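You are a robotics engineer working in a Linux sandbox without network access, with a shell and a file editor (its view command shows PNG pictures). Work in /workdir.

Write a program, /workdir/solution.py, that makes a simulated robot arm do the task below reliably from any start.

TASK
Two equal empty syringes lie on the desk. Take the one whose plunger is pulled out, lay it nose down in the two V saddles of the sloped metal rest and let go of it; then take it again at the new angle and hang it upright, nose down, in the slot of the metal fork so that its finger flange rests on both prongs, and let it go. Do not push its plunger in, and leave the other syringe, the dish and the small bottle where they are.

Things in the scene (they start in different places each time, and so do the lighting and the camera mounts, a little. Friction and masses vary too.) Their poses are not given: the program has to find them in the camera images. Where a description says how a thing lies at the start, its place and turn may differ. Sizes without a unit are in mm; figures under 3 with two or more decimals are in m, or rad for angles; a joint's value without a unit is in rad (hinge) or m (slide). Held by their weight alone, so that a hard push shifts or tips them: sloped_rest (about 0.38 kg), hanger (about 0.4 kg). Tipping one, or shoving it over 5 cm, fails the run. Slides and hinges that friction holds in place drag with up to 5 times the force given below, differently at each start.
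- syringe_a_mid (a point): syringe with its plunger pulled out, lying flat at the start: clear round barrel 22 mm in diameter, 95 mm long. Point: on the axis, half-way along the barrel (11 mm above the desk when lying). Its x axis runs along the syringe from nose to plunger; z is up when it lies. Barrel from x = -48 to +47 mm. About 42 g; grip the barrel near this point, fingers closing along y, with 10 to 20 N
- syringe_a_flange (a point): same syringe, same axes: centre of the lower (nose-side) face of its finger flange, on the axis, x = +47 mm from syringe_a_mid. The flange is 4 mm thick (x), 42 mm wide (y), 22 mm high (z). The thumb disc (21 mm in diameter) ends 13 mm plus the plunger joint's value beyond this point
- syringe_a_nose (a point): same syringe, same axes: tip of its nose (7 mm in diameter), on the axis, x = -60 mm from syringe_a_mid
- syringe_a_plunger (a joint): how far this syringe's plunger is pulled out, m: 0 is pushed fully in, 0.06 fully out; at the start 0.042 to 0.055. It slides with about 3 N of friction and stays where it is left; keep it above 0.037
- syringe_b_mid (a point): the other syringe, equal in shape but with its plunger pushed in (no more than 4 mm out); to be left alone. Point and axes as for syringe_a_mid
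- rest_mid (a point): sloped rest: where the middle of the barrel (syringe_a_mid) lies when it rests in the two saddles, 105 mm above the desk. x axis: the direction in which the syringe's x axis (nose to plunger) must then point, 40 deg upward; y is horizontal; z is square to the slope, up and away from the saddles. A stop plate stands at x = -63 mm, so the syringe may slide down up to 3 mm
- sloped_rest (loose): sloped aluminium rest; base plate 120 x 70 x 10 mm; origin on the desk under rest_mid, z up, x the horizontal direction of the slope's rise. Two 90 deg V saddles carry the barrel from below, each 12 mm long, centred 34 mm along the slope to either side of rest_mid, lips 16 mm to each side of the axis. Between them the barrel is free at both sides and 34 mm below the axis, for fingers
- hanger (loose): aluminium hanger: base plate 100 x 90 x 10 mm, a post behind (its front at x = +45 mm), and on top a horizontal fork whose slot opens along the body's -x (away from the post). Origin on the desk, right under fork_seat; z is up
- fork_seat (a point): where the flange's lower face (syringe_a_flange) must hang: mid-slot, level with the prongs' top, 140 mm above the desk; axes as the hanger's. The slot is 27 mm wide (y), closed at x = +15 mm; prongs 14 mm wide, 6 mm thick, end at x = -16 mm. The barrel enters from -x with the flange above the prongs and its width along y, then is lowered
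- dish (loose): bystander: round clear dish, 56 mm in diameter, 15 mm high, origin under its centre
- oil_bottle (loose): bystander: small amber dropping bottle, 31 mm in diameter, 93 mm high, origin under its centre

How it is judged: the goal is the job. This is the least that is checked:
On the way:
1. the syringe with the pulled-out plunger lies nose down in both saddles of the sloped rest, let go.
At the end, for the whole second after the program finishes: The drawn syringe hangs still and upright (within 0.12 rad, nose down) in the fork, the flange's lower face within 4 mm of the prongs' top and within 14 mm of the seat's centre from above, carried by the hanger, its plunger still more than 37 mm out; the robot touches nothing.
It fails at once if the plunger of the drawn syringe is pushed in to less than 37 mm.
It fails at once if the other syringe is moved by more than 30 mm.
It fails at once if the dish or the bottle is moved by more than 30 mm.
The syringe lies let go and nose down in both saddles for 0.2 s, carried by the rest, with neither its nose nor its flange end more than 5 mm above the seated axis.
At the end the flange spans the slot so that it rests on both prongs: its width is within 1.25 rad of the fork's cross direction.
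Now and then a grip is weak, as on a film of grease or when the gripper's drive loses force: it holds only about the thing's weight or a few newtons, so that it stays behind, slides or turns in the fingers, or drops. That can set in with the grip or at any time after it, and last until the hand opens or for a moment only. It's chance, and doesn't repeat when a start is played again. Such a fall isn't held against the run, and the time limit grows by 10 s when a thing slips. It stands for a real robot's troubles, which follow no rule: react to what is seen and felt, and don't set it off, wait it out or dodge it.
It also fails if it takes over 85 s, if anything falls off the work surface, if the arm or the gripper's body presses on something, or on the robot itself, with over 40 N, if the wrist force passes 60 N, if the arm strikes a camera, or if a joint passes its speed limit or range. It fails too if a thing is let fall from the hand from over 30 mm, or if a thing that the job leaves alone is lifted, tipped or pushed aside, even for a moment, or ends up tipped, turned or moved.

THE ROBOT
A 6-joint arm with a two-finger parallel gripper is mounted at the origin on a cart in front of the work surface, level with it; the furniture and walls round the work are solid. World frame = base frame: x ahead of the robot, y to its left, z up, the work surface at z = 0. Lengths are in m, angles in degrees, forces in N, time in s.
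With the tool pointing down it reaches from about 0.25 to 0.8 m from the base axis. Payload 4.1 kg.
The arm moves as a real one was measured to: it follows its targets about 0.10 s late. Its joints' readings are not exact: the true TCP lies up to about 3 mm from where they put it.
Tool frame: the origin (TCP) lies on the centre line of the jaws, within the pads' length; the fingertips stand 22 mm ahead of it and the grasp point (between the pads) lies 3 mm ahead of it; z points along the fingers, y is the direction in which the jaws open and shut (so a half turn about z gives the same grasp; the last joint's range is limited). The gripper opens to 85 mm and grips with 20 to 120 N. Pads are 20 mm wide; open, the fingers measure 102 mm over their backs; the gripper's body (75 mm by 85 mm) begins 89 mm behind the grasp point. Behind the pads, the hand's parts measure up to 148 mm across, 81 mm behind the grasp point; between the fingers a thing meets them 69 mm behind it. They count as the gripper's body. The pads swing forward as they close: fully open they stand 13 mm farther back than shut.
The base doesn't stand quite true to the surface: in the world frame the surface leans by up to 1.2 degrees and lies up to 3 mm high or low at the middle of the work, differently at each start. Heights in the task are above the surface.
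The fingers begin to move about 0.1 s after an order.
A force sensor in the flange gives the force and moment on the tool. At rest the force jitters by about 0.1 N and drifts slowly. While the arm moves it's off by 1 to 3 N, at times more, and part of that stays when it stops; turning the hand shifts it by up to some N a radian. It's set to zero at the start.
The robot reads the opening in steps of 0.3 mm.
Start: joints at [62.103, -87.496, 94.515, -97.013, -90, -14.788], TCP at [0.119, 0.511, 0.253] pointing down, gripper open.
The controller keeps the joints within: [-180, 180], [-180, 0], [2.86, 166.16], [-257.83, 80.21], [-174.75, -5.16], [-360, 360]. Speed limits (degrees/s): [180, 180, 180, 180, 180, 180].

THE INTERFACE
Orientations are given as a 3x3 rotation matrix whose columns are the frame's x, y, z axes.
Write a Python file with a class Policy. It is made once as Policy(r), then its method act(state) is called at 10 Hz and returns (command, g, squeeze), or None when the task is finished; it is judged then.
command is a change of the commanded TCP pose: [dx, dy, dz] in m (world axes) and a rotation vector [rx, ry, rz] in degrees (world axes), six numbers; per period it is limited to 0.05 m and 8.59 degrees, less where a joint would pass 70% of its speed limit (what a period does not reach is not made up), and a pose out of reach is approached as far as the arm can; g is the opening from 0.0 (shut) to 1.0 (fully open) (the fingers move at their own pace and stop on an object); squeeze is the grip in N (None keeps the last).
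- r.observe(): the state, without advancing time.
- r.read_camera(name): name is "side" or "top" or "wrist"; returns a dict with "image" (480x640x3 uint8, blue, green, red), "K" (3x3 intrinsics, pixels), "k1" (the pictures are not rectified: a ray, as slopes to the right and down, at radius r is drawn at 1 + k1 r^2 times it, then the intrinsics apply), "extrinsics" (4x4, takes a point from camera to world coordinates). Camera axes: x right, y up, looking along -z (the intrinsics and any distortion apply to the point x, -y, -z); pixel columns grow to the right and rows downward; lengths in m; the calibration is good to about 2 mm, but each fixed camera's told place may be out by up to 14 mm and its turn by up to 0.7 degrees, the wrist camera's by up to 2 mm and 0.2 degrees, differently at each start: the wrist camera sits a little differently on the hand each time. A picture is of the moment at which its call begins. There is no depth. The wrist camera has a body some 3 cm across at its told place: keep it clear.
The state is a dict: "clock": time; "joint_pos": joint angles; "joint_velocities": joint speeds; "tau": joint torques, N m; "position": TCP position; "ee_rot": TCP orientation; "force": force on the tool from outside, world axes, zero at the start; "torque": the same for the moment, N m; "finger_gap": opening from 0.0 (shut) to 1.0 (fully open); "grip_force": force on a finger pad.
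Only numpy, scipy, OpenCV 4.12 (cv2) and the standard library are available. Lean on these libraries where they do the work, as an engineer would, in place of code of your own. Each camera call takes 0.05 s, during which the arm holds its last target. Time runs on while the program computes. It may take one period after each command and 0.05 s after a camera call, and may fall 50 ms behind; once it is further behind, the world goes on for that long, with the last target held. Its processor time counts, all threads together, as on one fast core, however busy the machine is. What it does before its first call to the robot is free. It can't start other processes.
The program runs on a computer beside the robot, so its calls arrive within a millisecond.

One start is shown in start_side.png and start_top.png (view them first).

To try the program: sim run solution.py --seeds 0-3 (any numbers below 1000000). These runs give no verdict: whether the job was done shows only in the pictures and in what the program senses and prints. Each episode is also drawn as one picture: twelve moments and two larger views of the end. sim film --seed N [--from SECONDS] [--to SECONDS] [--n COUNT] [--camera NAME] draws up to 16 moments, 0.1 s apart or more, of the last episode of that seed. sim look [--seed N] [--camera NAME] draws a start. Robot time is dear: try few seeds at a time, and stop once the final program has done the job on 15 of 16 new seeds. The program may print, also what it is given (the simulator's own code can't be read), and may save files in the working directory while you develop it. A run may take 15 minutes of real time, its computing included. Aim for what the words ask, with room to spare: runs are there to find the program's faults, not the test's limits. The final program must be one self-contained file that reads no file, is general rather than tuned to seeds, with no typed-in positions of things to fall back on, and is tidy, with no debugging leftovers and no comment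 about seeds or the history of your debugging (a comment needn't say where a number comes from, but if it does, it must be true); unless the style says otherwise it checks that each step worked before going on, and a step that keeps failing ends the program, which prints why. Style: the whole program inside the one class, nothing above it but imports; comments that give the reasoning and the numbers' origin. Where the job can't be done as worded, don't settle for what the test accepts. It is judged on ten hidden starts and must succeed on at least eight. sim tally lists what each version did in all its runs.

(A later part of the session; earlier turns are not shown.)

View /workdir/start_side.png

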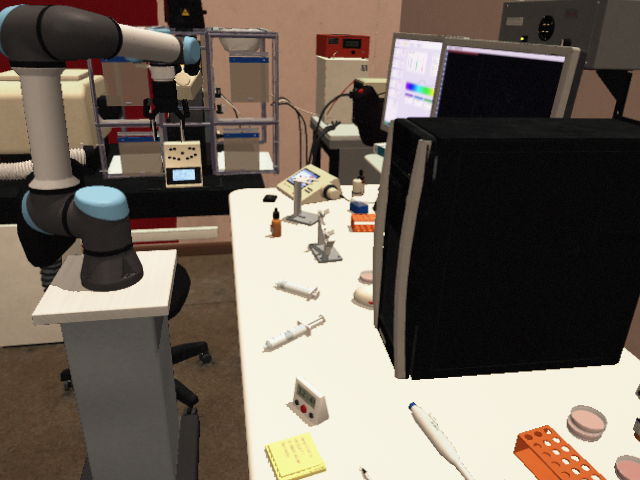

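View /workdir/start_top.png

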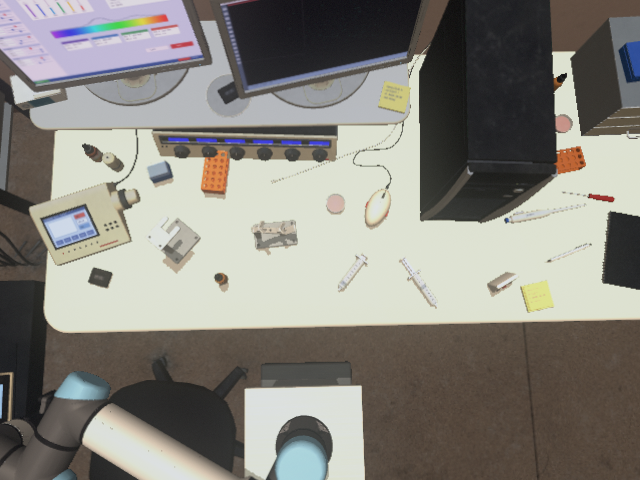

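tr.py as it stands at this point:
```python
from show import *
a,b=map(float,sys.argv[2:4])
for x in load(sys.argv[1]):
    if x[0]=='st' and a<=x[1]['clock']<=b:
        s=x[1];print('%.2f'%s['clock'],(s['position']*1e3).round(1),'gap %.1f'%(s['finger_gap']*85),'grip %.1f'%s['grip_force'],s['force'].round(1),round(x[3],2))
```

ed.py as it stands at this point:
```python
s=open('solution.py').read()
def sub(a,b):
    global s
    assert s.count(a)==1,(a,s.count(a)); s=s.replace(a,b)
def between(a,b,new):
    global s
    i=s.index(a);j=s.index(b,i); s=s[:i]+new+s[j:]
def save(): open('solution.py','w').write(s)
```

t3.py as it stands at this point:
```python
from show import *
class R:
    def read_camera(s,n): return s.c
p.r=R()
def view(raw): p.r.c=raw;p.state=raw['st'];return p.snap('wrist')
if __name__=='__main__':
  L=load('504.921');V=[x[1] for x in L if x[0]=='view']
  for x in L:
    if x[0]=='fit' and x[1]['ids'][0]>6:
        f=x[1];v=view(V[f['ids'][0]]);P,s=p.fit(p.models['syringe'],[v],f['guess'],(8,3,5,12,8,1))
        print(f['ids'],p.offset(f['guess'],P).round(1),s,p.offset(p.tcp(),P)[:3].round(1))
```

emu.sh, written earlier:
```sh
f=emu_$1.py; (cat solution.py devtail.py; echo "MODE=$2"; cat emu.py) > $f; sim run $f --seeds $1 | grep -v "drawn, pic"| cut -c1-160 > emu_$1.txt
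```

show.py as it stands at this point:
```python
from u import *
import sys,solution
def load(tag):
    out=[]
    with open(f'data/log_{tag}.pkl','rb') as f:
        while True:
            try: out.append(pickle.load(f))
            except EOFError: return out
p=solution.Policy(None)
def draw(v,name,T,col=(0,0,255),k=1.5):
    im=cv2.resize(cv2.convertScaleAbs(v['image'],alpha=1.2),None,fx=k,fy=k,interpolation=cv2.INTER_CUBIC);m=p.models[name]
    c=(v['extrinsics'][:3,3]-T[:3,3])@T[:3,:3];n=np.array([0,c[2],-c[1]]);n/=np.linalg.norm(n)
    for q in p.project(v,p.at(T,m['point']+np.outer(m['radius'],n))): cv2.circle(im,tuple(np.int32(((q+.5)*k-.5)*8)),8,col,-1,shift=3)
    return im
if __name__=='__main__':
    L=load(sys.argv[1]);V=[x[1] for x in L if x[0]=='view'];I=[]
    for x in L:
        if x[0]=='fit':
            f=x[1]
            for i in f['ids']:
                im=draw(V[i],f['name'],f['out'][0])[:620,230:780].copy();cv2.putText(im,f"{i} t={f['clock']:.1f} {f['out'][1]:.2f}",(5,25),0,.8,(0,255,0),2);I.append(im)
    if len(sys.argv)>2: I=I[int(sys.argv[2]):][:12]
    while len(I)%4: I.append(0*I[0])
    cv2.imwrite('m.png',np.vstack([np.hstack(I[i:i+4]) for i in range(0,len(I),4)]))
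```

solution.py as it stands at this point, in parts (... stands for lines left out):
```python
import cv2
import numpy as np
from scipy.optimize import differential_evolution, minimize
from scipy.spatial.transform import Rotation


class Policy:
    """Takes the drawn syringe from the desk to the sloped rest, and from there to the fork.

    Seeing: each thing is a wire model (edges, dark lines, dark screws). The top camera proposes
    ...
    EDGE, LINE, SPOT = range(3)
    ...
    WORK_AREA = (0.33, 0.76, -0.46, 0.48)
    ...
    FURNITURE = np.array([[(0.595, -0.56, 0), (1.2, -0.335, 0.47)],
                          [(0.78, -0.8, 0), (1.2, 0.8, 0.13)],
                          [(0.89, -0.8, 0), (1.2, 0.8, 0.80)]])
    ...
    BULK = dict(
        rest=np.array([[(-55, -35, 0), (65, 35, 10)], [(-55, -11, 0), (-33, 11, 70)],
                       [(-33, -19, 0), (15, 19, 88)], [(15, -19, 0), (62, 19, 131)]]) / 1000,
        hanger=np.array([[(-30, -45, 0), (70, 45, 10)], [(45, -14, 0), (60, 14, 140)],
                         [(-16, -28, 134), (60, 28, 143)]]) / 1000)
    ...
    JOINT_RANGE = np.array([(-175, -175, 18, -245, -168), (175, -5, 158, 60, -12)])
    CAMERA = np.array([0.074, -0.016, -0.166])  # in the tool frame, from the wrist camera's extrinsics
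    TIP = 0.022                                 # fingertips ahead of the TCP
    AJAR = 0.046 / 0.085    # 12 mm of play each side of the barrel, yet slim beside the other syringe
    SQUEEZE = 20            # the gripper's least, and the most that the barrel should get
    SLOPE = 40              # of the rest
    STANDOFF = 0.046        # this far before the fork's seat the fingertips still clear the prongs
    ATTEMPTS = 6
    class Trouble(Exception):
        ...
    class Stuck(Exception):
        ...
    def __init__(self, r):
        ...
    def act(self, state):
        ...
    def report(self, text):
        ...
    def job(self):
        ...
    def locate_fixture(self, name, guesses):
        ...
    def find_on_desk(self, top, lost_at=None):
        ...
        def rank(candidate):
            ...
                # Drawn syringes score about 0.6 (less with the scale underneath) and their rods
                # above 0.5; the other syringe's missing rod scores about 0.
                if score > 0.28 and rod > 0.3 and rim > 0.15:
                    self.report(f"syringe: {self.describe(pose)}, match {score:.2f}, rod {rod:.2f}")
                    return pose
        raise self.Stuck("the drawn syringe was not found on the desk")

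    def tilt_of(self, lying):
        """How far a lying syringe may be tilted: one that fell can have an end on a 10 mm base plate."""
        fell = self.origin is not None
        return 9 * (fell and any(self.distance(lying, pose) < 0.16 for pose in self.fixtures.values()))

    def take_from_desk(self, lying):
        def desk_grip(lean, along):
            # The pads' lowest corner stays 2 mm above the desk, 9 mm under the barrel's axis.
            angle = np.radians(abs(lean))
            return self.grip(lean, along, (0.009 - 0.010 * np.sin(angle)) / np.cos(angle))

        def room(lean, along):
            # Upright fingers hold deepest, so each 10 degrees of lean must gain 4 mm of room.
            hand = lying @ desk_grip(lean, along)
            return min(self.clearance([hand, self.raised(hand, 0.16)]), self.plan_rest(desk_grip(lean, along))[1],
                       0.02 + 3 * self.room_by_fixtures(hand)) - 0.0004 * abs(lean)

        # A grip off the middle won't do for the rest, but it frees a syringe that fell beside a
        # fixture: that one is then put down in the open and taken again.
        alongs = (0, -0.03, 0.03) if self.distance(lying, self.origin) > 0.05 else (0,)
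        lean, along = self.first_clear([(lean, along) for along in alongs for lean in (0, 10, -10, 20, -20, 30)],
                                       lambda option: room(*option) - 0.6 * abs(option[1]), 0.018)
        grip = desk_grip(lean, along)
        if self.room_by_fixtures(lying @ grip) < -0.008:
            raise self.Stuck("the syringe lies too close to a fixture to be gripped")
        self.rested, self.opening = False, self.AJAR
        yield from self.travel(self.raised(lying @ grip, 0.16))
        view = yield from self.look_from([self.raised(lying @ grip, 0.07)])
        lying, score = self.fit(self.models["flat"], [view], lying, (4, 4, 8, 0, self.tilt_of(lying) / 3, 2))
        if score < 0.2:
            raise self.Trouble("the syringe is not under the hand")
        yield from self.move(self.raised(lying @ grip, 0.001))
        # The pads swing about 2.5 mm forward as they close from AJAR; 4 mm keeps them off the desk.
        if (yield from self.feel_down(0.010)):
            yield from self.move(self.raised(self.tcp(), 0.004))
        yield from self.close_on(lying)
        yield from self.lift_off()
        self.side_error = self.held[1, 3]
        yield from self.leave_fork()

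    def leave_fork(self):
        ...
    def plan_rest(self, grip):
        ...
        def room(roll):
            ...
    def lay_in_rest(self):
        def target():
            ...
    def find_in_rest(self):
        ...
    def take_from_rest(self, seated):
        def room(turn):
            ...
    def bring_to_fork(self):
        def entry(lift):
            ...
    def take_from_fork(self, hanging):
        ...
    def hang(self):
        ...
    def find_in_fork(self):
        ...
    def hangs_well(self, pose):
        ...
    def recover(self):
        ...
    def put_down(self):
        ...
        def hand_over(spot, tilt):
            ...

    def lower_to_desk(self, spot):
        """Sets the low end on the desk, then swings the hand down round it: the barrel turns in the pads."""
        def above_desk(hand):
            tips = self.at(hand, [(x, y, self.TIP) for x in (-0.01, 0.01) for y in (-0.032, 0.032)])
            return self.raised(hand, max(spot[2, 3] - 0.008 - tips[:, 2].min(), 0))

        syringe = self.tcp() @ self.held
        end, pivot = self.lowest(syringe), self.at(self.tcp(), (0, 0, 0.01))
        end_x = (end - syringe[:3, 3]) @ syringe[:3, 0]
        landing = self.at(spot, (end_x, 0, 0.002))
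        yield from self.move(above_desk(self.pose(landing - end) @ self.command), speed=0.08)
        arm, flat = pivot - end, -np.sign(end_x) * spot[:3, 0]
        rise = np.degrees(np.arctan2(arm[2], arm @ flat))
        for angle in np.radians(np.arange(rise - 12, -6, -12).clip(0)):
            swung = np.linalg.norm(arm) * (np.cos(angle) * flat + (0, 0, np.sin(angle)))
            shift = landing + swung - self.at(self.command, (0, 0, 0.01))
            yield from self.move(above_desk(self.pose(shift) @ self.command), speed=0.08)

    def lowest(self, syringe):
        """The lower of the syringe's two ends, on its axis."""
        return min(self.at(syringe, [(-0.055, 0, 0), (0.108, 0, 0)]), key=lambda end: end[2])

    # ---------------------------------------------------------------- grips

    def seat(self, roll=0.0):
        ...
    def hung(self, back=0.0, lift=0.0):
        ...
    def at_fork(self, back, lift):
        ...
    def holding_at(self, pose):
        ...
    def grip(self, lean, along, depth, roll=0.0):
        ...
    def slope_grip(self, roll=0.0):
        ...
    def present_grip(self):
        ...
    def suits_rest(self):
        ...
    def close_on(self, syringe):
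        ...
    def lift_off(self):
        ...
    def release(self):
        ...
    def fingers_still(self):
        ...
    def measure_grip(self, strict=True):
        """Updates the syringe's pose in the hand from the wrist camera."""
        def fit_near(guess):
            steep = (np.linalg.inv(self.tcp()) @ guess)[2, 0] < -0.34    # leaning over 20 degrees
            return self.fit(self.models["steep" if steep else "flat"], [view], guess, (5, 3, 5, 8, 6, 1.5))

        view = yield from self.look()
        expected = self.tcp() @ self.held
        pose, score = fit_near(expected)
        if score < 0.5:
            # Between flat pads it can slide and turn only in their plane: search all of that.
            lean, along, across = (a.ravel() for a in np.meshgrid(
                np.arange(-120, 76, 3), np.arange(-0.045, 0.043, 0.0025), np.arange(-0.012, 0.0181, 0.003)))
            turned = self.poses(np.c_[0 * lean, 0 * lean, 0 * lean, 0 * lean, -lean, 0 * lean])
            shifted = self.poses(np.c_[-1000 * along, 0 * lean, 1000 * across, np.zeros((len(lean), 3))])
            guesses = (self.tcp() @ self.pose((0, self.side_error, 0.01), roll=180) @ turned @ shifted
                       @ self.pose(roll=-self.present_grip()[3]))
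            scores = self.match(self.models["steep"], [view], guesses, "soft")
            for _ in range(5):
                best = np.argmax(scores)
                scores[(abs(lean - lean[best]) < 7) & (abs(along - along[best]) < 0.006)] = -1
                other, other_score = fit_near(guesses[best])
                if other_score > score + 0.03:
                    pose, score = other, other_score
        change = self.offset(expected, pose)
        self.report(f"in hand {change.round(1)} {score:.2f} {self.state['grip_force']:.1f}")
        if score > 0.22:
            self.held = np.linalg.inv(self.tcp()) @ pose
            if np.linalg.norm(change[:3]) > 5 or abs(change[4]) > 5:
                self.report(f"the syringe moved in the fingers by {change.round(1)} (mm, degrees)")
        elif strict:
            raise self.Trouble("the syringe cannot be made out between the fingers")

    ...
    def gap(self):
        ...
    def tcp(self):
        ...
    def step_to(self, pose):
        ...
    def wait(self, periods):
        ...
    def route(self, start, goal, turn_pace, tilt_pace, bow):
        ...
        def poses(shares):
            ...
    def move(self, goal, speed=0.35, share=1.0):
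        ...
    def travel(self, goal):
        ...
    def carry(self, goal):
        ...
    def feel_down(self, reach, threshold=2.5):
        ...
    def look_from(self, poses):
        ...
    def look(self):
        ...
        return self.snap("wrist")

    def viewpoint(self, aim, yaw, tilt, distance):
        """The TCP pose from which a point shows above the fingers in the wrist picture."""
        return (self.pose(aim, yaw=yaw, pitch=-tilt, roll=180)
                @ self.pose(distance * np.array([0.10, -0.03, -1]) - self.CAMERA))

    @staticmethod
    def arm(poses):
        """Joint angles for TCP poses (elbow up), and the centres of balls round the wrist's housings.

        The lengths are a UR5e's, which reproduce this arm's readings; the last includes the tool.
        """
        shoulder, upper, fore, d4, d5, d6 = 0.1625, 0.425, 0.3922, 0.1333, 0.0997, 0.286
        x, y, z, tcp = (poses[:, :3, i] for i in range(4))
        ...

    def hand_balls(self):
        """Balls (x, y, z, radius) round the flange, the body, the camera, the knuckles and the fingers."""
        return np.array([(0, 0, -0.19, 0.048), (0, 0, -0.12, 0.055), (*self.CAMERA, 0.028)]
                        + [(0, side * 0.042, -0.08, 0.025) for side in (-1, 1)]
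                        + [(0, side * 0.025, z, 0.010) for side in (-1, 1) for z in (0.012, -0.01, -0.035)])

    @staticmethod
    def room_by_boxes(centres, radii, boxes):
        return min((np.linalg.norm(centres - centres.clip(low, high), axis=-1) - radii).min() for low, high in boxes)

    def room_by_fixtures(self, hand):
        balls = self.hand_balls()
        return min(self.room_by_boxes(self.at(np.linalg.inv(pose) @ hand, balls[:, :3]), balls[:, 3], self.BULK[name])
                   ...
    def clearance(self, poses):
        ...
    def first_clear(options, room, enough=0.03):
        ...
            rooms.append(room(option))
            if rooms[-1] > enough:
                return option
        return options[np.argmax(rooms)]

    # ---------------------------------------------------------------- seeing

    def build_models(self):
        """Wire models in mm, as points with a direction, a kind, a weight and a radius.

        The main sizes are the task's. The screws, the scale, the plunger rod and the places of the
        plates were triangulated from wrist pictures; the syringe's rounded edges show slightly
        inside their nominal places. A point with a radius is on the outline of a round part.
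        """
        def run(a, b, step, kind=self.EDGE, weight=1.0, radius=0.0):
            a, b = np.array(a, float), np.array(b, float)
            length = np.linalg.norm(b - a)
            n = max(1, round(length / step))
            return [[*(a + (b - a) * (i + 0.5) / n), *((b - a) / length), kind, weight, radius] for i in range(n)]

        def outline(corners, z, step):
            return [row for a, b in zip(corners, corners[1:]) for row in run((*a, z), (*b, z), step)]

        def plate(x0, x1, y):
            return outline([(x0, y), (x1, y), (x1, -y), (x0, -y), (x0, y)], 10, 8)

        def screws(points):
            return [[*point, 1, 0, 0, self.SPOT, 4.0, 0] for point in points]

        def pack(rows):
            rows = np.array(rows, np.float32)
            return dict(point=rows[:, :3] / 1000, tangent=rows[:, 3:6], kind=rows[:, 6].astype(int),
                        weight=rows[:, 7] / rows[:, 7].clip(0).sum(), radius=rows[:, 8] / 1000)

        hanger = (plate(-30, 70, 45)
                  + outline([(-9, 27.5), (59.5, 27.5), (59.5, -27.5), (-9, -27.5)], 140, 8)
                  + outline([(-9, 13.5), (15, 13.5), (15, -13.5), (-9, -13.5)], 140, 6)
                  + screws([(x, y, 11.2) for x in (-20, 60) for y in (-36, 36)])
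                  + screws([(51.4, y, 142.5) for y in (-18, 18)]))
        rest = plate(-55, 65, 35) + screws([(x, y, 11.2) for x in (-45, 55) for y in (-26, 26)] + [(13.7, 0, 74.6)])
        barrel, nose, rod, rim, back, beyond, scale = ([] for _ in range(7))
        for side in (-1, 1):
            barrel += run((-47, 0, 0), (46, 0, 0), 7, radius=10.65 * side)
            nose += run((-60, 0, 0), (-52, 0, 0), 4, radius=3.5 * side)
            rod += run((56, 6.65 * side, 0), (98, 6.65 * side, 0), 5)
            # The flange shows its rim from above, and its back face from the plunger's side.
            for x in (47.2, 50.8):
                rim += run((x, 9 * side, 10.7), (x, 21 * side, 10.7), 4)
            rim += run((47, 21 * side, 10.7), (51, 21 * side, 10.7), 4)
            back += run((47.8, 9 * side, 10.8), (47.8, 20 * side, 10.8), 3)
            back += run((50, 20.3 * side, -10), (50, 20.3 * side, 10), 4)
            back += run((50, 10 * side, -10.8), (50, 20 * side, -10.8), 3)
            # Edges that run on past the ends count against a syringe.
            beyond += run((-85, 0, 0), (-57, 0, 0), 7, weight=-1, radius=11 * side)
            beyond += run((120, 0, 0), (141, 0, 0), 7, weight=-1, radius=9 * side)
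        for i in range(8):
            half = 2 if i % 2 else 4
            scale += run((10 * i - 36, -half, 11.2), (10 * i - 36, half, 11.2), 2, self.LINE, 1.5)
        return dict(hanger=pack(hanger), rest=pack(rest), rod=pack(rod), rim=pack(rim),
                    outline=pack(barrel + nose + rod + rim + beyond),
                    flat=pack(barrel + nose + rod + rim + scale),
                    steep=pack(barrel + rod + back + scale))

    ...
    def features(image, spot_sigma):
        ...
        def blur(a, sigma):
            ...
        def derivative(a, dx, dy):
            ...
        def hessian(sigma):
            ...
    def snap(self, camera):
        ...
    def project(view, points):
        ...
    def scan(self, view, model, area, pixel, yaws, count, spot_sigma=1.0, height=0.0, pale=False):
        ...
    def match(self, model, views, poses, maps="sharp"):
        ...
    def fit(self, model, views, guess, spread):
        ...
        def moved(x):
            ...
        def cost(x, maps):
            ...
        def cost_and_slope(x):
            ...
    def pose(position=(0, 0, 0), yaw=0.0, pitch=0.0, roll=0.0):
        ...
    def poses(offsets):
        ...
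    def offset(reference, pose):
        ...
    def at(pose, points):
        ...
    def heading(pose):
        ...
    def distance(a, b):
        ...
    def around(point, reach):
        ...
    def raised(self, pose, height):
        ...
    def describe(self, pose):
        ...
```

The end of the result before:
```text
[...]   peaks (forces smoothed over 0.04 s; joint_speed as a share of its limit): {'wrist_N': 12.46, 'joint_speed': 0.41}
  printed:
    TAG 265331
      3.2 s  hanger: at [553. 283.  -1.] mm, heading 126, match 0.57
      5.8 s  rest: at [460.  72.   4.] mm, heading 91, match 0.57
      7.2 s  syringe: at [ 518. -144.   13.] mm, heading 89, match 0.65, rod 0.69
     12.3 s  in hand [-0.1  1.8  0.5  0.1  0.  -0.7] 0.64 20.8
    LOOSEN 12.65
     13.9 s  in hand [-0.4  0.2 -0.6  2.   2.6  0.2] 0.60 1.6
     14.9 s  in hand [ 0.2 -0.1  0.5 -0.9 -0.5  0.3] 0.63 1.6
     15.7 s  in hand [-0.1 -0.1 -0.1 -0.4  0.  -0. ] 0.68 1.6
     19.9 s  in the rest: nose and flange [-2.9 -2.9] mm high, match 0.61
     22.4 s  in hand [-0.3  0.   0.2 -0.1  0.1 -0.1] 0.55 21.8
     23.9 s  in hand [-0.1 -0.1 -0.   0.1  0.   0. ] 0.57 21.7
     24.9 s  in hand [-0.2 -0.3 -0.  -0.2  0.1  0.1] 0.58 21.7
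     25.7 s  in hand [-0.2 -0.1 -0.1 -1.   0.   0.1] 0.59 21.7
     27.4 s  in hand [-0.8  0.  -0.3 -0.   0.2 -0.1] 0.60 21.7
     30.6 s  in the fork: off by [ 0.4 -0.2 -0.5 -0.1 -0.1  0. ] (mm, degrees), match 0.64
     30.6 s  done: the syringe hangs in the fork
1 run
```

```bash
cd /workdir; python3 tr.py 976474 12.4 14.4; echo; python3 tr.py 976474 21.8 23.8; grep -n "def lift_off" -A 14 solution.py
```

```text
12.48 [ 513.6 -197.5   27.9] gap 46.1 grip 0.0 [-10.4   2.7  -0. ] 0.54
12.58 [ 513.6 -197.5   28.7] gap 46.1 grip 0.0 [-10.5   2.8  -0.3] 0.0
12.68 [ 513.6 -197.5   28.8] gap 46.1 grip 0.0 [-10.4   2.6  -0.6] 0.0
12.78 [ 513.6 -197.5   28.8] gap 32.6 grip 0.0 [-10.5   2.7  -0.7] 0.0
12.88 [ 513.7 -197.6   29. ] gap 20.1 grip 21.0 [-10.9   3.    1.7] 0.0
12.98 [ 513.7 -197.6   29. ] gap 20.1 grip 21.0 [-11.    3.    1.7] 0.0
13.08 [ 513.5 -197.5   29.4] gap 20.1 grip 20.8 [-11.1   3.4  -1.8] 0.0
13.18 [ 513.5 -197.5   32.1] gap 21.8 grip 1.8 [-11.2   3.1  -0.6] 0.0
13.28 [ 513.7 -197.6   35.2] gap 21.8 grip 1.7 [-10.6   1.8   0.5] 0.0
13.38 [ 513.7 -197.6   34.3] gap 21.8 grip 1.8 [-11.8   2.    0.2] 0.0
13.48 [ 513.6 -197.6   32.5] gap 21.8 grip 1.8 [-11.5   1.4  -0.4] 0.0
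13.58 [ 513.6 -197.6   30.6] gap 21.8 grip 1.8 [-11.    1.9  -0.5] 0.54
13.68 [ 513.6 -197.5   29.2] gap 21.8 grip 1.6 [-11.2   1.5  -0.8] 0.54
13.78 [ 513.6 -197.5   28.9] gap 35.0 grip 0.0 [-11.3   1.8  -0.7] 0.54
13.88 [ 513.6 -197.5   28.8] gap 45.7 grip 0.0 [-11.3   1.5  -0.6] 0.54
13.98 [ 513.6 -197.5   28.8] gap 46.1 grip 0.0 [-11.4   1.7  -0.8] 0.54
14.08 [ 513.6 -197.5   28.8] gap 46.1 grip 0.0 [-11.2   1.9  -0.9] 0.54
14.18 [ 513.6 -197.5   28.8] gap 46.1 grip 0.0 [-11.5   1.6  -0.6] 0.54
14.28 [ 513.6 -197.5   28.8] gap 46.1 grip 0.0 [-11.3   1.7  -0.7] 0.54
14.38 [ 513.6 -197.5   28.9] gap 46.1 grip 0.0 [-11.3   1.9  -0.7] 0.54

21.82 [ 513.8 -197.5   27. ] gap 46.1 grip 0.0 [-10.5   2.3  -0.2] 0.54
21.93 [ 513.8 -197.5   28. ] gap 46.1 grip 0.0 [-10.8   2.1   0.2] 0.54
22.02 [ 513.8 -197.5   28.7] gap 46.1 grip 0.0 [-10.9   2.9   0. ] 0.0
22.12 [ 513.8 -197.5   28.9] gap 46.1 grip 0.0 [-11.    2.5  -0. ] 0.0
22.23 [ 513.8 -197.5   28.9] gap 32.6 grip 0.0 [-10.9   2.4   0.1] 0.0
22.32 [ 513.9 -197.5   29. ] gap 20.1 grip 21.0 [-11.    3.2   2.3] 0.0
22.43 [ 513.9 -197.6   29. ] gap 20.1 grip 21.1 [-11.4   3.1   2.1] 0.0
22.52 [ 513.7 -197.5   29.5] gap 20.1 grip 20.8 [-11.1   2.9  -0.8] 0.0
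22.62 [ 513.7 -197.4   32.1] gap 21.5 grip 2.4 [-11.5   2.5  -1. ] 0.0
22.73 [ 513.9 -197.6   35.2] gap 19.4 grip 26.0 [-12.    2.2  -0.3] 0.0
22.82 [ 513.8 -197.5   34.3] gap 19.4 grip 26.0 [-12.3   2.1  -0.9] 0.0
22.93 [ 513.8 -197.5   32.5] gap 19.4 grip 26.0 [-11.3   2.7  -1.1] 0.0
23.02 [ 514.4 -198.    31.8] gap 19.4 grip 28.6 [-19.3   6.2  32.4] 0.54
23.12 [ 514.9 -198.5   31.6] gap 19.4 grip 29.5 [-22.1   7.2  43.7] 0.54
23.23 [ 513.9 -197.6   29.4] gap 32.9 grip 0.0 [-10.9   1.9  -0.6] 0.54
23.32 [ 513.8 -197.5   28.9] gap 45.7 grip 0.0 [-11.1   2.1  -0.1] 0.54
23.43 [ 513.8 -197.5   28.9] gap 46.1 grip 0.0 [-11.3   2.4  -0.3] 0.54
23.52 [ 513.8 -197.5   28.9] gap 46.1 grip 0.0 [-11.3   2.4  -0.2] 0.54
23.62 [ 513.8 -197.5   28.9] gap 46.1 grip 0.0 [-11.6   2.4  -0.3] 0.54
23.73 [ 513.8 -197.5   28.9] gap 46.1 grip 0.0 [-11.5   2.1  -0.4] 0.54
473:    def lift_off(self):
474-        """Lifts 40 mm and looks at the grip. A grip that goes weak so low down is let go of at once."""
475-        start = self.command
476-        for command in self.move(self.raised(start, 0.04), speed=0.1):
477-            if self.state["grip_force"] < 0.4 * self.SQUEEZE:
478-                yield from self.move(start, speed=0.1)
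479-                yield from self.release()
480-                raise self.Trouble("the grip went weak")
481-            yield command
482-        yield from self.measure_grip()
483-
484-    def release(self):
485-        self.held, self.opening = None, self.AJAR
486-        yield from self.fingers_still()
487-
```

```bash
cd /workdir; python3 - <<'E'
from ed import *
between("    def lift_off(self):","    def release(self):",'''    def lift_off(self):
        """Lifts 40 mm and checks the grip, by feel and by sight."""
        def weak():
            return self.state["grip_force"] < 0.4 * self.SQUEEZE

        start = self.command
        for command in self.move(self.raised(start, 0.04), speed=0.1):
            # So low it is safest to let go: going back down would press a syringe that has slid.
            if weak() and self.command[2, 3] - start[2, 3] < 0.01:
                yield from self.release()
                raise self.Trouble("the grip went weak")
            yield command
        yield from self.measure_grip()
        if weak():
            raise self.Trouble("the grip went weak")

''')
sub('''        if (yield from self.feel_down(0.010)):
''','''        if (yield from self.feel_down(0.010)):
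            if self.distance(lying, self.origin) < 0.02:    # touch knows the desk's height better than sight
                self.origin[2, 3] = self.tips_height(self.tcp()) + 0.0025 + 0.011
''')
between("        def above_desk(hand):","        syringe = self.tcp() @ self.held\n        end, pivot",'''        def above_desk(hand):
            return self.raised(hand, max(spot[2, 3] - 0.011 + 0.004 - self.tips_height(hand), 0))

''')
sub("landing = self.at(spot, (end_x, 0, 0.002))","landing = self.at(spot, (end_x, 0, 0.005))    # 5 mm short, so that no error makes it press")
sub("    def lowest(self, syringe):",'''    def tips_height(self, hand):
        """The height of the lowest corner that the fingertips reach between shut and AJAR."""
        return self.at(hand, [(x, y, self.TIP) for x in (-0.01, 0.01) for y in (-0.032, 0.032)])[:, 2].min()

    def lowest(self, syringe):''')
save()
E
sh emu.sh 23 "(2,3.6,4,46)"; sh emu.sh 26 "(1,1.0,2,21.85)";  cat emu_23.txt emu_26.txt | grep -v "in hand"
```

```text
seed 23: stopped at 85.00 s: out of time (85.0 s, 6.75 s of it while the program computed)
  peaks (forces smoothed over 0.04 s; joint_speed as a share of its limit): {'wrist_N': 27.19, 'joint_speed': 0.52}
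  printed:
    TAG 976474
      3.1 s  hanger: at [520. 388.  -1.] mm, heading 137, match 0.60
      5.9 s  rest: at [546.  84.   1.] mm, heading 95, match 0.56
      8.6 s  syringe: at [ 514. -197.   17.] mm, heading -153, match 0.63, rod 0.55
     21.8 s  in the rest: nose and flange [0.9 0.2] mm high, match 0.62
    LOOSEN 27.0083
     27.5 s  the syringe moved in the fingers by [-51.1   2.4   0.1  -0.3 -18.4  -1.4] (mm, degrees)
     27.5 s  trouble: this grip does not fit under the prongs
     28.2 s  trouble: the syringe slipped out of the fingers
     30.8 s  in the fork: off by [-0.9  3.8 -1.8 -0.2 -1.7  3.2] (mm, degrees), match 0.16
     30.8 s  the syringe is not in the fork
     33.5 s  hanger: at [521. 387.  -0.] mm, heading 137, match 0.57
     40.5 s  syringe: at [580. 342.  16.] mm, heading 159, match 0.40, rod 0.78
     57.5 s  in the rest: nose and flange [ 7.2 -1.8] mm high, match 0.35
     60.0 s  the syringe moved in the fingers by [-24.    0.6 -19.6   1.3 148.4   0.4] (mm, degrees)
     60.0 s  trouble: the syringe did not lie in both saddles
     64.1 s  the syringe moved in the fingers by [ -33.4    0.2   -5.2   -2.1 -147.9   -2.3] (mm, degrees)
     74.8 s  syringe: at [ 500. -201.   12.] mm, heading -157, match 0.36, rod 0.58
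1 run
seed 26: ran (48.12 s, 1.42 s of it while the program computed)
  peaks (forces smoothed over 0.04 s; joint_speed as a share of its limit): {'wrist_N': 7.8, 'joint_speed': 0.45}
  printed:
    TAG 654910
      2.9 s  hanger: at [446. 337.  -5.] mm, heading 128, match 0.57
      5.7 s  rest: at [494. -25.  -2.] mm, heading 92, match 0.59
      7.0 s  syringe: at [ 437. -264.    9.] mm, heading 35, match 0.67, rod 0.73
    LOOSEN 12.2417
     13.9 s  the syringe moved in the fingers by [ -0.7   0.3 -14.1   1.1  49.1   0.3] (mm, degrees)
     13.9 s  trouble: this grip does not fit between the saddles
     22.8 s  syringe: at [ 433. -265.    9.] mm, heading 35, match 0.66, rod 0.69
     35.6 s  in the rest: nose and flange [-0.3 -1.5] mm high, match 0.69
     46.8 s  in the fork: off by [-1.5 -0.2 -2.3  0.4  0.1 -0.2] (mm, degrees), match 0.58
     46.8 s  done: the syringe hangs in the fork
1 run
```

```bash
cd /workdir; sed -n '/40.5 s/,$p' emu_23.txt; python3 - <<'E'
from show import *
L=load('976474');V=[x[1] for x in L if x[0]=='view'];best={}
for x in L:
    if x[0]=='fit':
        f=x[1];i=f['ids'][0]
        if i not in best or f['out'][1]>best[i]['out'][1]: best[i]=f
I=[]
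for i,f in best.items():
    if 40<f['clock']<66:
        im=draw(V[i],f['name'],f['out'][0])[:680,260:760].copy();cv2.putText(im,f"{i} t={f['clock']:.1f} {f['out'][1]:.2f}",(5,25),0,.8,(0,255,0),2);I.append(im)
I=I[:12]
while len(I)%4: I.append(0*I[0])
cv2.imwrite('m.png',np.vstack([np.hstack(I[i:i+4]) for i in range(0,len(I),4)]))
E
```

View /workdir/m.png

```text
     40.5 s  syringe: at [580. 342.  16.] mm, heading 159, match 0.40, rod 0.78
     47.0 s  in hand [-0.1 -0.1  0.  -0.  -0.  -0.1] 0.29 21.3
     50.5 s  in hand [ 0.2  0.4  0.3  0.3 -1.5 -0.1] 0.27 21.3
     52.0 s  in hand [ 0.5 -0.6 -1.4 -1.5 -2.   0.5] 0.32 21.4
     53.1 s  in hand [ 0.7 -0.  -1.  -0.6 -2.5  0.1] 0.32 21.4
     57.5 s  in the rest: nose and flange [ 7.2 -1.8] mm high, match 0.35
     60.0 s  in hand [-24.    0.6 -19.6   1.3 148.4   0.4] 0.45 22.1
     60.0 s  the syringe moved in the fingers by [-24.    0.6 -19.6   1.3 148.4   0.4] (mm, degrees)
     60.0 s  trouble: the syringe did not lie in both saddles
     60.8 s  in hand [0.1 0.1 0.  0.1 0.  0.2] 0.45 22.1
     64.1 s  in hand [ -33.4    0.2   -5.2   -2.1 -147.9   -2.3] 0.29 22.1
     64.1 s  the syringe moved in the fingers by [ -33.4    0.2   -5.2   -2.1 -147.9   -2.3] (mm, degrees)
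     65.9 s  in hand [-0.6 -0.1 -0.8 -1.1 -0.7  0.1] 0.28 22.1
     74.8 s  syringe: at [ 500. -201.   12.] mm, heading -157, match 0.36, rod 0.58
     79.3 s  in hand [ 1.3  0.1  1.4 -0.  -2.1  0.4] 0.30 20.8
     82.0 s  in hand [-0.2 -0.2  0.1 -0.1 -0.3  0.2] 0.32 20.8
     83.8 s  in hand [ 0.6  0.3  1.4 -0.1 -0.  -0.2] 0.32 20.8
     84.9 s  in hand [-0.1 -0.  -0.  -0.  -0.1  0.1] 0.32 20.8
1 run
```

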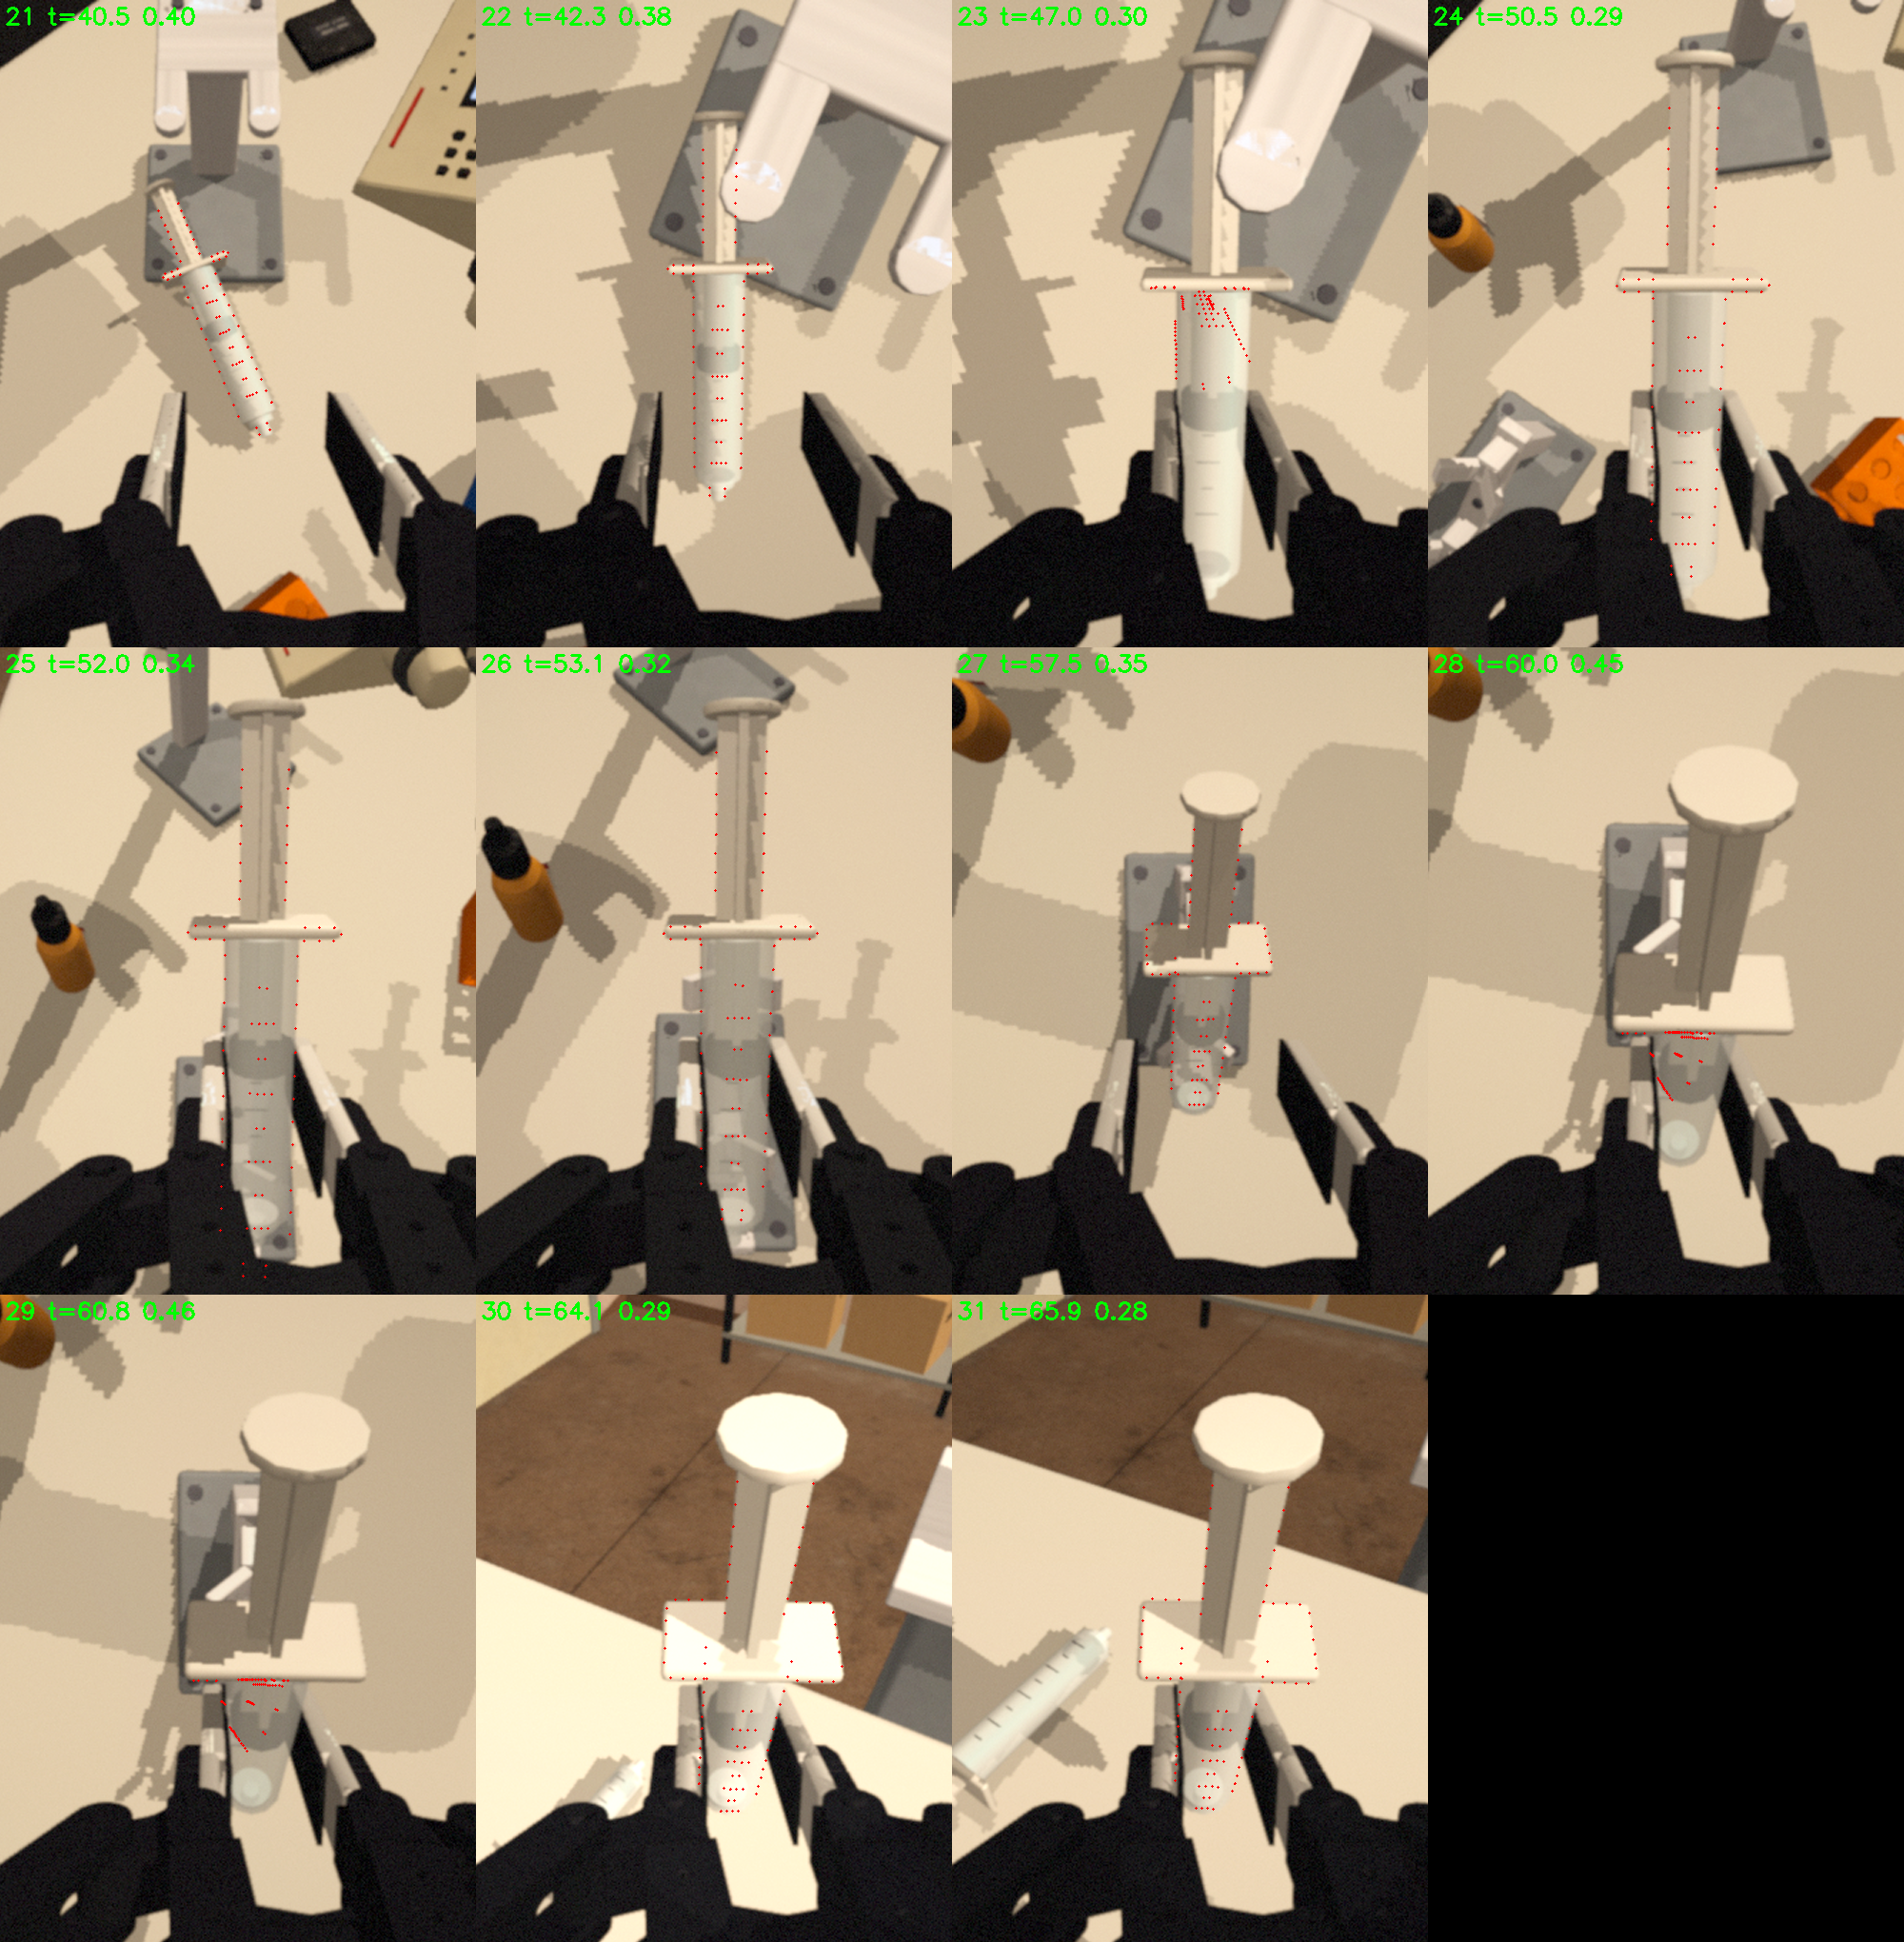

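```bash
cd /workdir; cp data/log_976474.pkl data/log_flip.pkl; python3 - <<'E'
from ed import *
sub("    def build_models(self):","    def build_models(self, plunger=0.048, scale_up=True):")
sub('''        def screws(points):''','''        def arc(x, radius, angles):
            # Round the syringe's axis; angle 0 is on top.
            return [[x, radius * np.sin(a), radius * np.cos(a), 0, np.cos(a), -np.sin(a), self.EDGE, 1, 0]
                    for a in np.radians(angles)]

        def screws(points):''')
between("        for i in range(8):\n            half","    @staticmethod\n    def features",'''        # From underneath, only the half of the scale before the piston shows, through the barrel.
        for i in range(8 if scale_up else 4):
            half, z = 2 if i % 2 else 4, 11.2 if scale_up else -11.2
            scale += run((10 * i - 36, -half, z), (10 * i - 36, half, z), 2, self.LINE, 1.5)
        # Without the scale, the barrel's end and the thumb disc must show how the syringe is tilted.
        end = 60 + 1000 * plunger
        thumb = arc(end - 0.3, 10.3, range(-60, 61, 20))
        ends = (arc(-48, 10.6, range(-60, 61, 15)) + arc(end - 0.5, 10.3, range(90, 271, 20))
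                + arc(end - 2.7, 10.3, range(-60, 61, 20)))
        return dict(hanger=pack(hanger), rest=pack(rest), rod=pack(rod), rim=pack(rim), scale=pack(scale),
                    thumb=pack(thumb), outline=pack(barrel + nose + rod + rim + beyond),
                    flat=pack(barrel + nose + rod + rim + scale),
                    steep=pack(barrel + rod + back + (scale if scale_up else ends)))

''')
sub("np.arange(-120, 76, 3)","np.arange(-87, 55, 3)")
sub("            # Between flat pads it can slide and turn only in their plane: search all of that.\n","            # Between flat pads it can slide and turn only in their plane: search that, short of the\n            # angles at which the camera sees it end on.\n")
sub("    def tilt_of(self, lying):",'''    def inspect(self, view, lying):
        """Sets the models to the side that is up and to the plunger's length; returns that length."""
        self.models = self.build_models()
        scale_up = self.match(self.models["scale"], [view], lying[None])[0] > 0.45
        lengths = np.arange(0.030, 0.0605, 0.00025)
        shifted = np.array([lying @ self.pose((length - 0.048, 0, 0)) for length in lengths])
        scores = self.match(self.models["thumb"], [view], shifted)
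        # The disc's two faces both give edges; the outer one is the end.
        peaks = find_peaks(scores, height=0.5 * scores.max())[0]
        plunger = lengths[peaks[-1]] if len(peaks) else 0.048
        self.models = self.build_models(plunger, scale_up)
        return plunger

    def tilt_of(self, lying):''')
sub("from scipy.spatial","from scipy.signal import find_peaks\nfrom scipy.spatial")
save()
E
cat > t10.py <<'E'
from t3 import *
I=[]
for t in ('flip','251911','104546','974888','592661','001675','571730','773660'):
    L=load(t);V=[x[1] for x in L if x[0]=='view'];F=[x[1] for x in L if x[0]=='fit']
    seen=set()
    for f in F:
        i=f['ids'][0]
        if f['name']=='flat' and f['held'] is None and f['out'][1]>.33 and i not in seen:
            seen.add(i);v=view(V[i]);m=p.build_models();T=f['out'][0];q=p.inspect(v,T)
            sc=p.match(m['thumb'],[v],np.array([T@p.pose((l-.048,0,0)) for l in q+np.arange(-.006,.0031,.001)]))
            print(t,i,round(f['out'][1],2),'scale',round(p.match(m['scale'],[v],T[None])[0],2),'q',round(q*1e3,1),sc.round(1))
    if t!='flip':
        p.models=p.build_models(q,False)
        for f in F:
            if f['name']=='steep' and f['out'][1]>.45:
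                v=view(V[f['ids'][0]]);T,s=p.fit(p.models['steep'],[v],f['out'][0],(5,3,5,8,6,1.5));print('     as flipped',p.offset(f['out'][0],T).round(1),round(s,2))
        I.append(draw(V[f['ids'][0]],'steep',f['out'][0],k=3)[200:1050,850:1200])
cv2.imwrite('m.png',np.hstack(I[:5]))
E
python3 t10.py
```

View /workdir/m.png

```text
flip 5 0.63 scale 0.77 q 48.3 [-0.1 -0.1  0.1  0.4  0.1  0.1  0.4  0.2 -0.  -0.1]
flip 6 0.69 scale 0.82 q 48.3 [-0.   0.1  0.2  0.4  0.2  0.   0.5  0.1 -0.  -0.1]
flip 21 0.4 scale 0.0 q 50.5 [0.1 0.2 0.4 0.5 0.2 0.4 0.5 0.4 0.1 0.2]
flip 22 0.38 scale 0.01 q 49.3 [-0.1 -0.   0.1  0.4  0.4  0.2  0.7  0.2 -0.1 -0.1]
flip 33 0.51 scale 0.69 q 37.8 [0. 0. 0. 0. 0. 0. 0. 0. 0. 0.]
flip 34 0.38 scale 0.0 q 49.5 [ 0.1  0.1  0.1  0.5  0.1  0.1  0.5  0.1 -0.1 -0.1]
251911 5 0.62 scale 0.69 q 52.0 [-0.3 -0.2  0.   0.3  0.3  0.2  0.6  0.4  0.2  0.2]
251911 6 0.66 scale 0.86 q 54.0 [-0.   0.2  0.2  0.4  0.4  0.1  0.3  0.1 -0.  -0. ]
     as flipped [ 0.5  0.1  0.4 -0.6 -0.2  0.1] 0.46
     as flipped [-0.  -0.2  0.1 -0.   0.3  0.3] 0.4
     as flipped [ 0.1  0.2  0.2 -0.4  0.9 -0.2] 0.44
     as flipped [-0.9  0.3  1.   0.8  2.3 -0.4] 0.43
     as flipped [ 0.4 -0.1 -0.3  0.   0.5 -0. ] 0.43
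     as flipped [ 0.9  0.1 -0.5  0.5  0.9 -0.1] 0.53
104546 5 0.68 scale 0.8 q 55.5 [ 0.   0.2  0.1  0.5  0.4  0.2  0.3  0.1  0.  -0. ]
104546 6 0.68 scale 0.86 q 55.5 [-0.1  0.2  0.2  0.6  0.3  0.1  0.4  0.1  0.   0. ]
     as flipped [-2.9 -0.5 -2.2 -0.7 -0.1  0.2] 0.45
     as flipped [-1.5 -0.4 -0.8  0.3  0.   0.2] 0.39
     as flipped [-0.8 -0.2 -0.6  0.1 -0.5  0.2] 0.46
     as flipped [-1.4 -0.3 -1.2 -0.5 -0.2  0.2] 0.41
     as flipped [-1.9 -0.2 -1.2  1.   0.4 -0. ] 0.43
     as flipped [-1.6 -0.3 -1.6 -0.2  0.6 -0. ] 0.5
974888 5 0.68 scale 0.8 q 53.0 [-0.4 -0.4 -0.2  0.2  0.5  0.2  0.3  0.1  0.2  0.2]
974888 6 0.71 scale 0.87 q 54.8 [-0.1  0.2  0.3  0.4  0.2  0.   0.3  0.1  0.   0. ]
     as flipped [-1.7 -0.9 -1.2  0.4  0.6  0.3] 0.44
     as flipped [-0.9 -0.3 -0.5  0.3  0.1 -0.1] 0.36
     as flipped [-0.2 -0.  -0.5 -0.9  0.2 -0.1] 0.41
     as flipped [ 0.1  0.2 -0.1 -1.3  0.2 -0.2] 0.5
     as flipped [ 0.   0.3  0.5 -0.4  0.8 -0.3] 0.46
     as flipped [ 0.6  0.1  0.1  0.5  0.2 -0.1] 0.44
     as flipped [ 0.  -0.  -0.7  0.2  1.2 -0.2] 0.53
592661 5 0.67 scale 0.75 q 47.5 [-0.  -0.1 -0.2  0.1  0.2  0.2  0.5  0.2  0.2  0.1]
592661 6 0.7 scale 0.85 q 49.3 [-0.2  0.   0.3  0.3  0.4  0.   0.5  0.2 -0.  -0. ]
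     as flipped [-1.1 -0.  -0.7  0.6  0.2 -0.1] 0.55
     as flipped [-0.4 -0.5 -0.   0.2  0.2  0.3] 0.35
     as flipped [-0.6 -0.7 -0.2  0.1  0.3  0.3] 0.35
     as flipped [ 1.2 -0.   0.7  0.2  0.2  0.3] 0.35
     as flipped [-0.7 -0.4 -0.5 -1.7  0.3  0.1] 0.37
     as flipped [-1.6 -0.5 -1.  -1.   0.2 -0. ] 0.37
     as flipped [-1.3 -0.3 -0.3  0.1  0.3 -0. ] 0.35
     as flipped [-1.9 -0.4 -0.4 -0.   0.4  0.1] 0.35
     as flipped [-1.3 -0.6 -0.6 -0.1  0.2  0.1] 0.41
     as flipped [-1.3 -0.5 -0.6  0.   0.2  0.1] 0.41
     as flipped [ 0.9  0.   0.2  0.2 -0.1  0.3] 0.4
     as flipped [-0.6 -0.2 -0.4 -0.3  0.1 -0. ] 0.54
001675 5 0.62 scale 0.65 q 50.0 [-0.1 -0.1  0.1  0.3  0.2  0.4  0.6  0.4  0.2  0.2]
001675 6 0.64 scale 0.83 q 53.8 [ 0.1  0.2  0.2  0.   0.6  0.2  0.3  0.2  0.  -0. ]
     as flipped [-1.9 -0.2 -1.7 -0.  -0.4  0.1] 0.47
     as flipped [-0.  -0.3 -0.1  0.3 -0.2  0.2] 0.39
     as flipped [-1.5 -0.2 -0.7 -0.3  0.2 -0. ] 0.46
     as flipped [-1.2 -0.4 -0.9 -0.7 -0.1  0.2] 0.43
     as flipped [-1.7 -0.1 -0.8 -0.   0.5 -0.1] 0.43
     as flipped [-4.4 -0.4 -3.1  0.6  1.8 -0.2] 0.55
571730 5 0.68 scale 0.76 q 39.5 [-0.   0.   0.1  0.1  0.   0.1  0.5  0.3  0.3  0.2]
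571730 6 0.69 scale 0.85 q 42.5 [0.  0.1 0.2 0.5 0.4 0.1 0.4 0.2 0.  0. ]
     as flipped [-1.6 -0.1 -1.3  0.9  0.3 -0. ] 0.45
     as flipped [-1.9 -0.6 -1.3  0.6  0.4  0.2] 0.41
     as flipped [-1.1 -0.2 -1.1  0.7  0.4  0.1] 0.4
     as flipped [ 0.4  0.1  0.2 -1.   0.1 -0.1] 0.42
     as flipped [-0.4  0.2  0.5 -0.4  0.8 -0.2] 0.36
     as flipped [-0.6 -0.2 -0.9 -0.1 -0.4  0.1] 0.36
     as flipped [-1.1 -0.3 -1.3  0.4  1.3 -0.1] 0.49
773660 5 0.59 scale 0.69 q 51.5 [-0.2 -0.1  0.1  0.2  0.2  0.2  0.6  0.3  0.3  0.2]
773660 6 0.63 scale 0.79 q 53.3 [0.1 0.1 0.2 0.3 0.4 0.1 0.4 0.2 0.  0. ]
     as flipped [ 0.5 -0.   0.4  0.  -0.3  0.1] 0.49
     as flipped [-1.2 -0.5 -0.7 -0.3  0.4 -0. ] 0.37
     as flipped [-1.3  0.2 -1.  -0.2  0.4 -0.3] 0.4
     as flipped [ 0.  -0.2 -0.3 -0.  -0.2  0.2] 0.45
     as flipped [-0.8  0.3 -0.1 -1.1  0.8 -0.4] 0.41
     as flipped [-1.3  0.5 -1.1  0.2  0.7 -0.6] 0.37
     as flipped [-0.9  0.4 -2.6  1.1 -0.1 -0.5] 0.45
```

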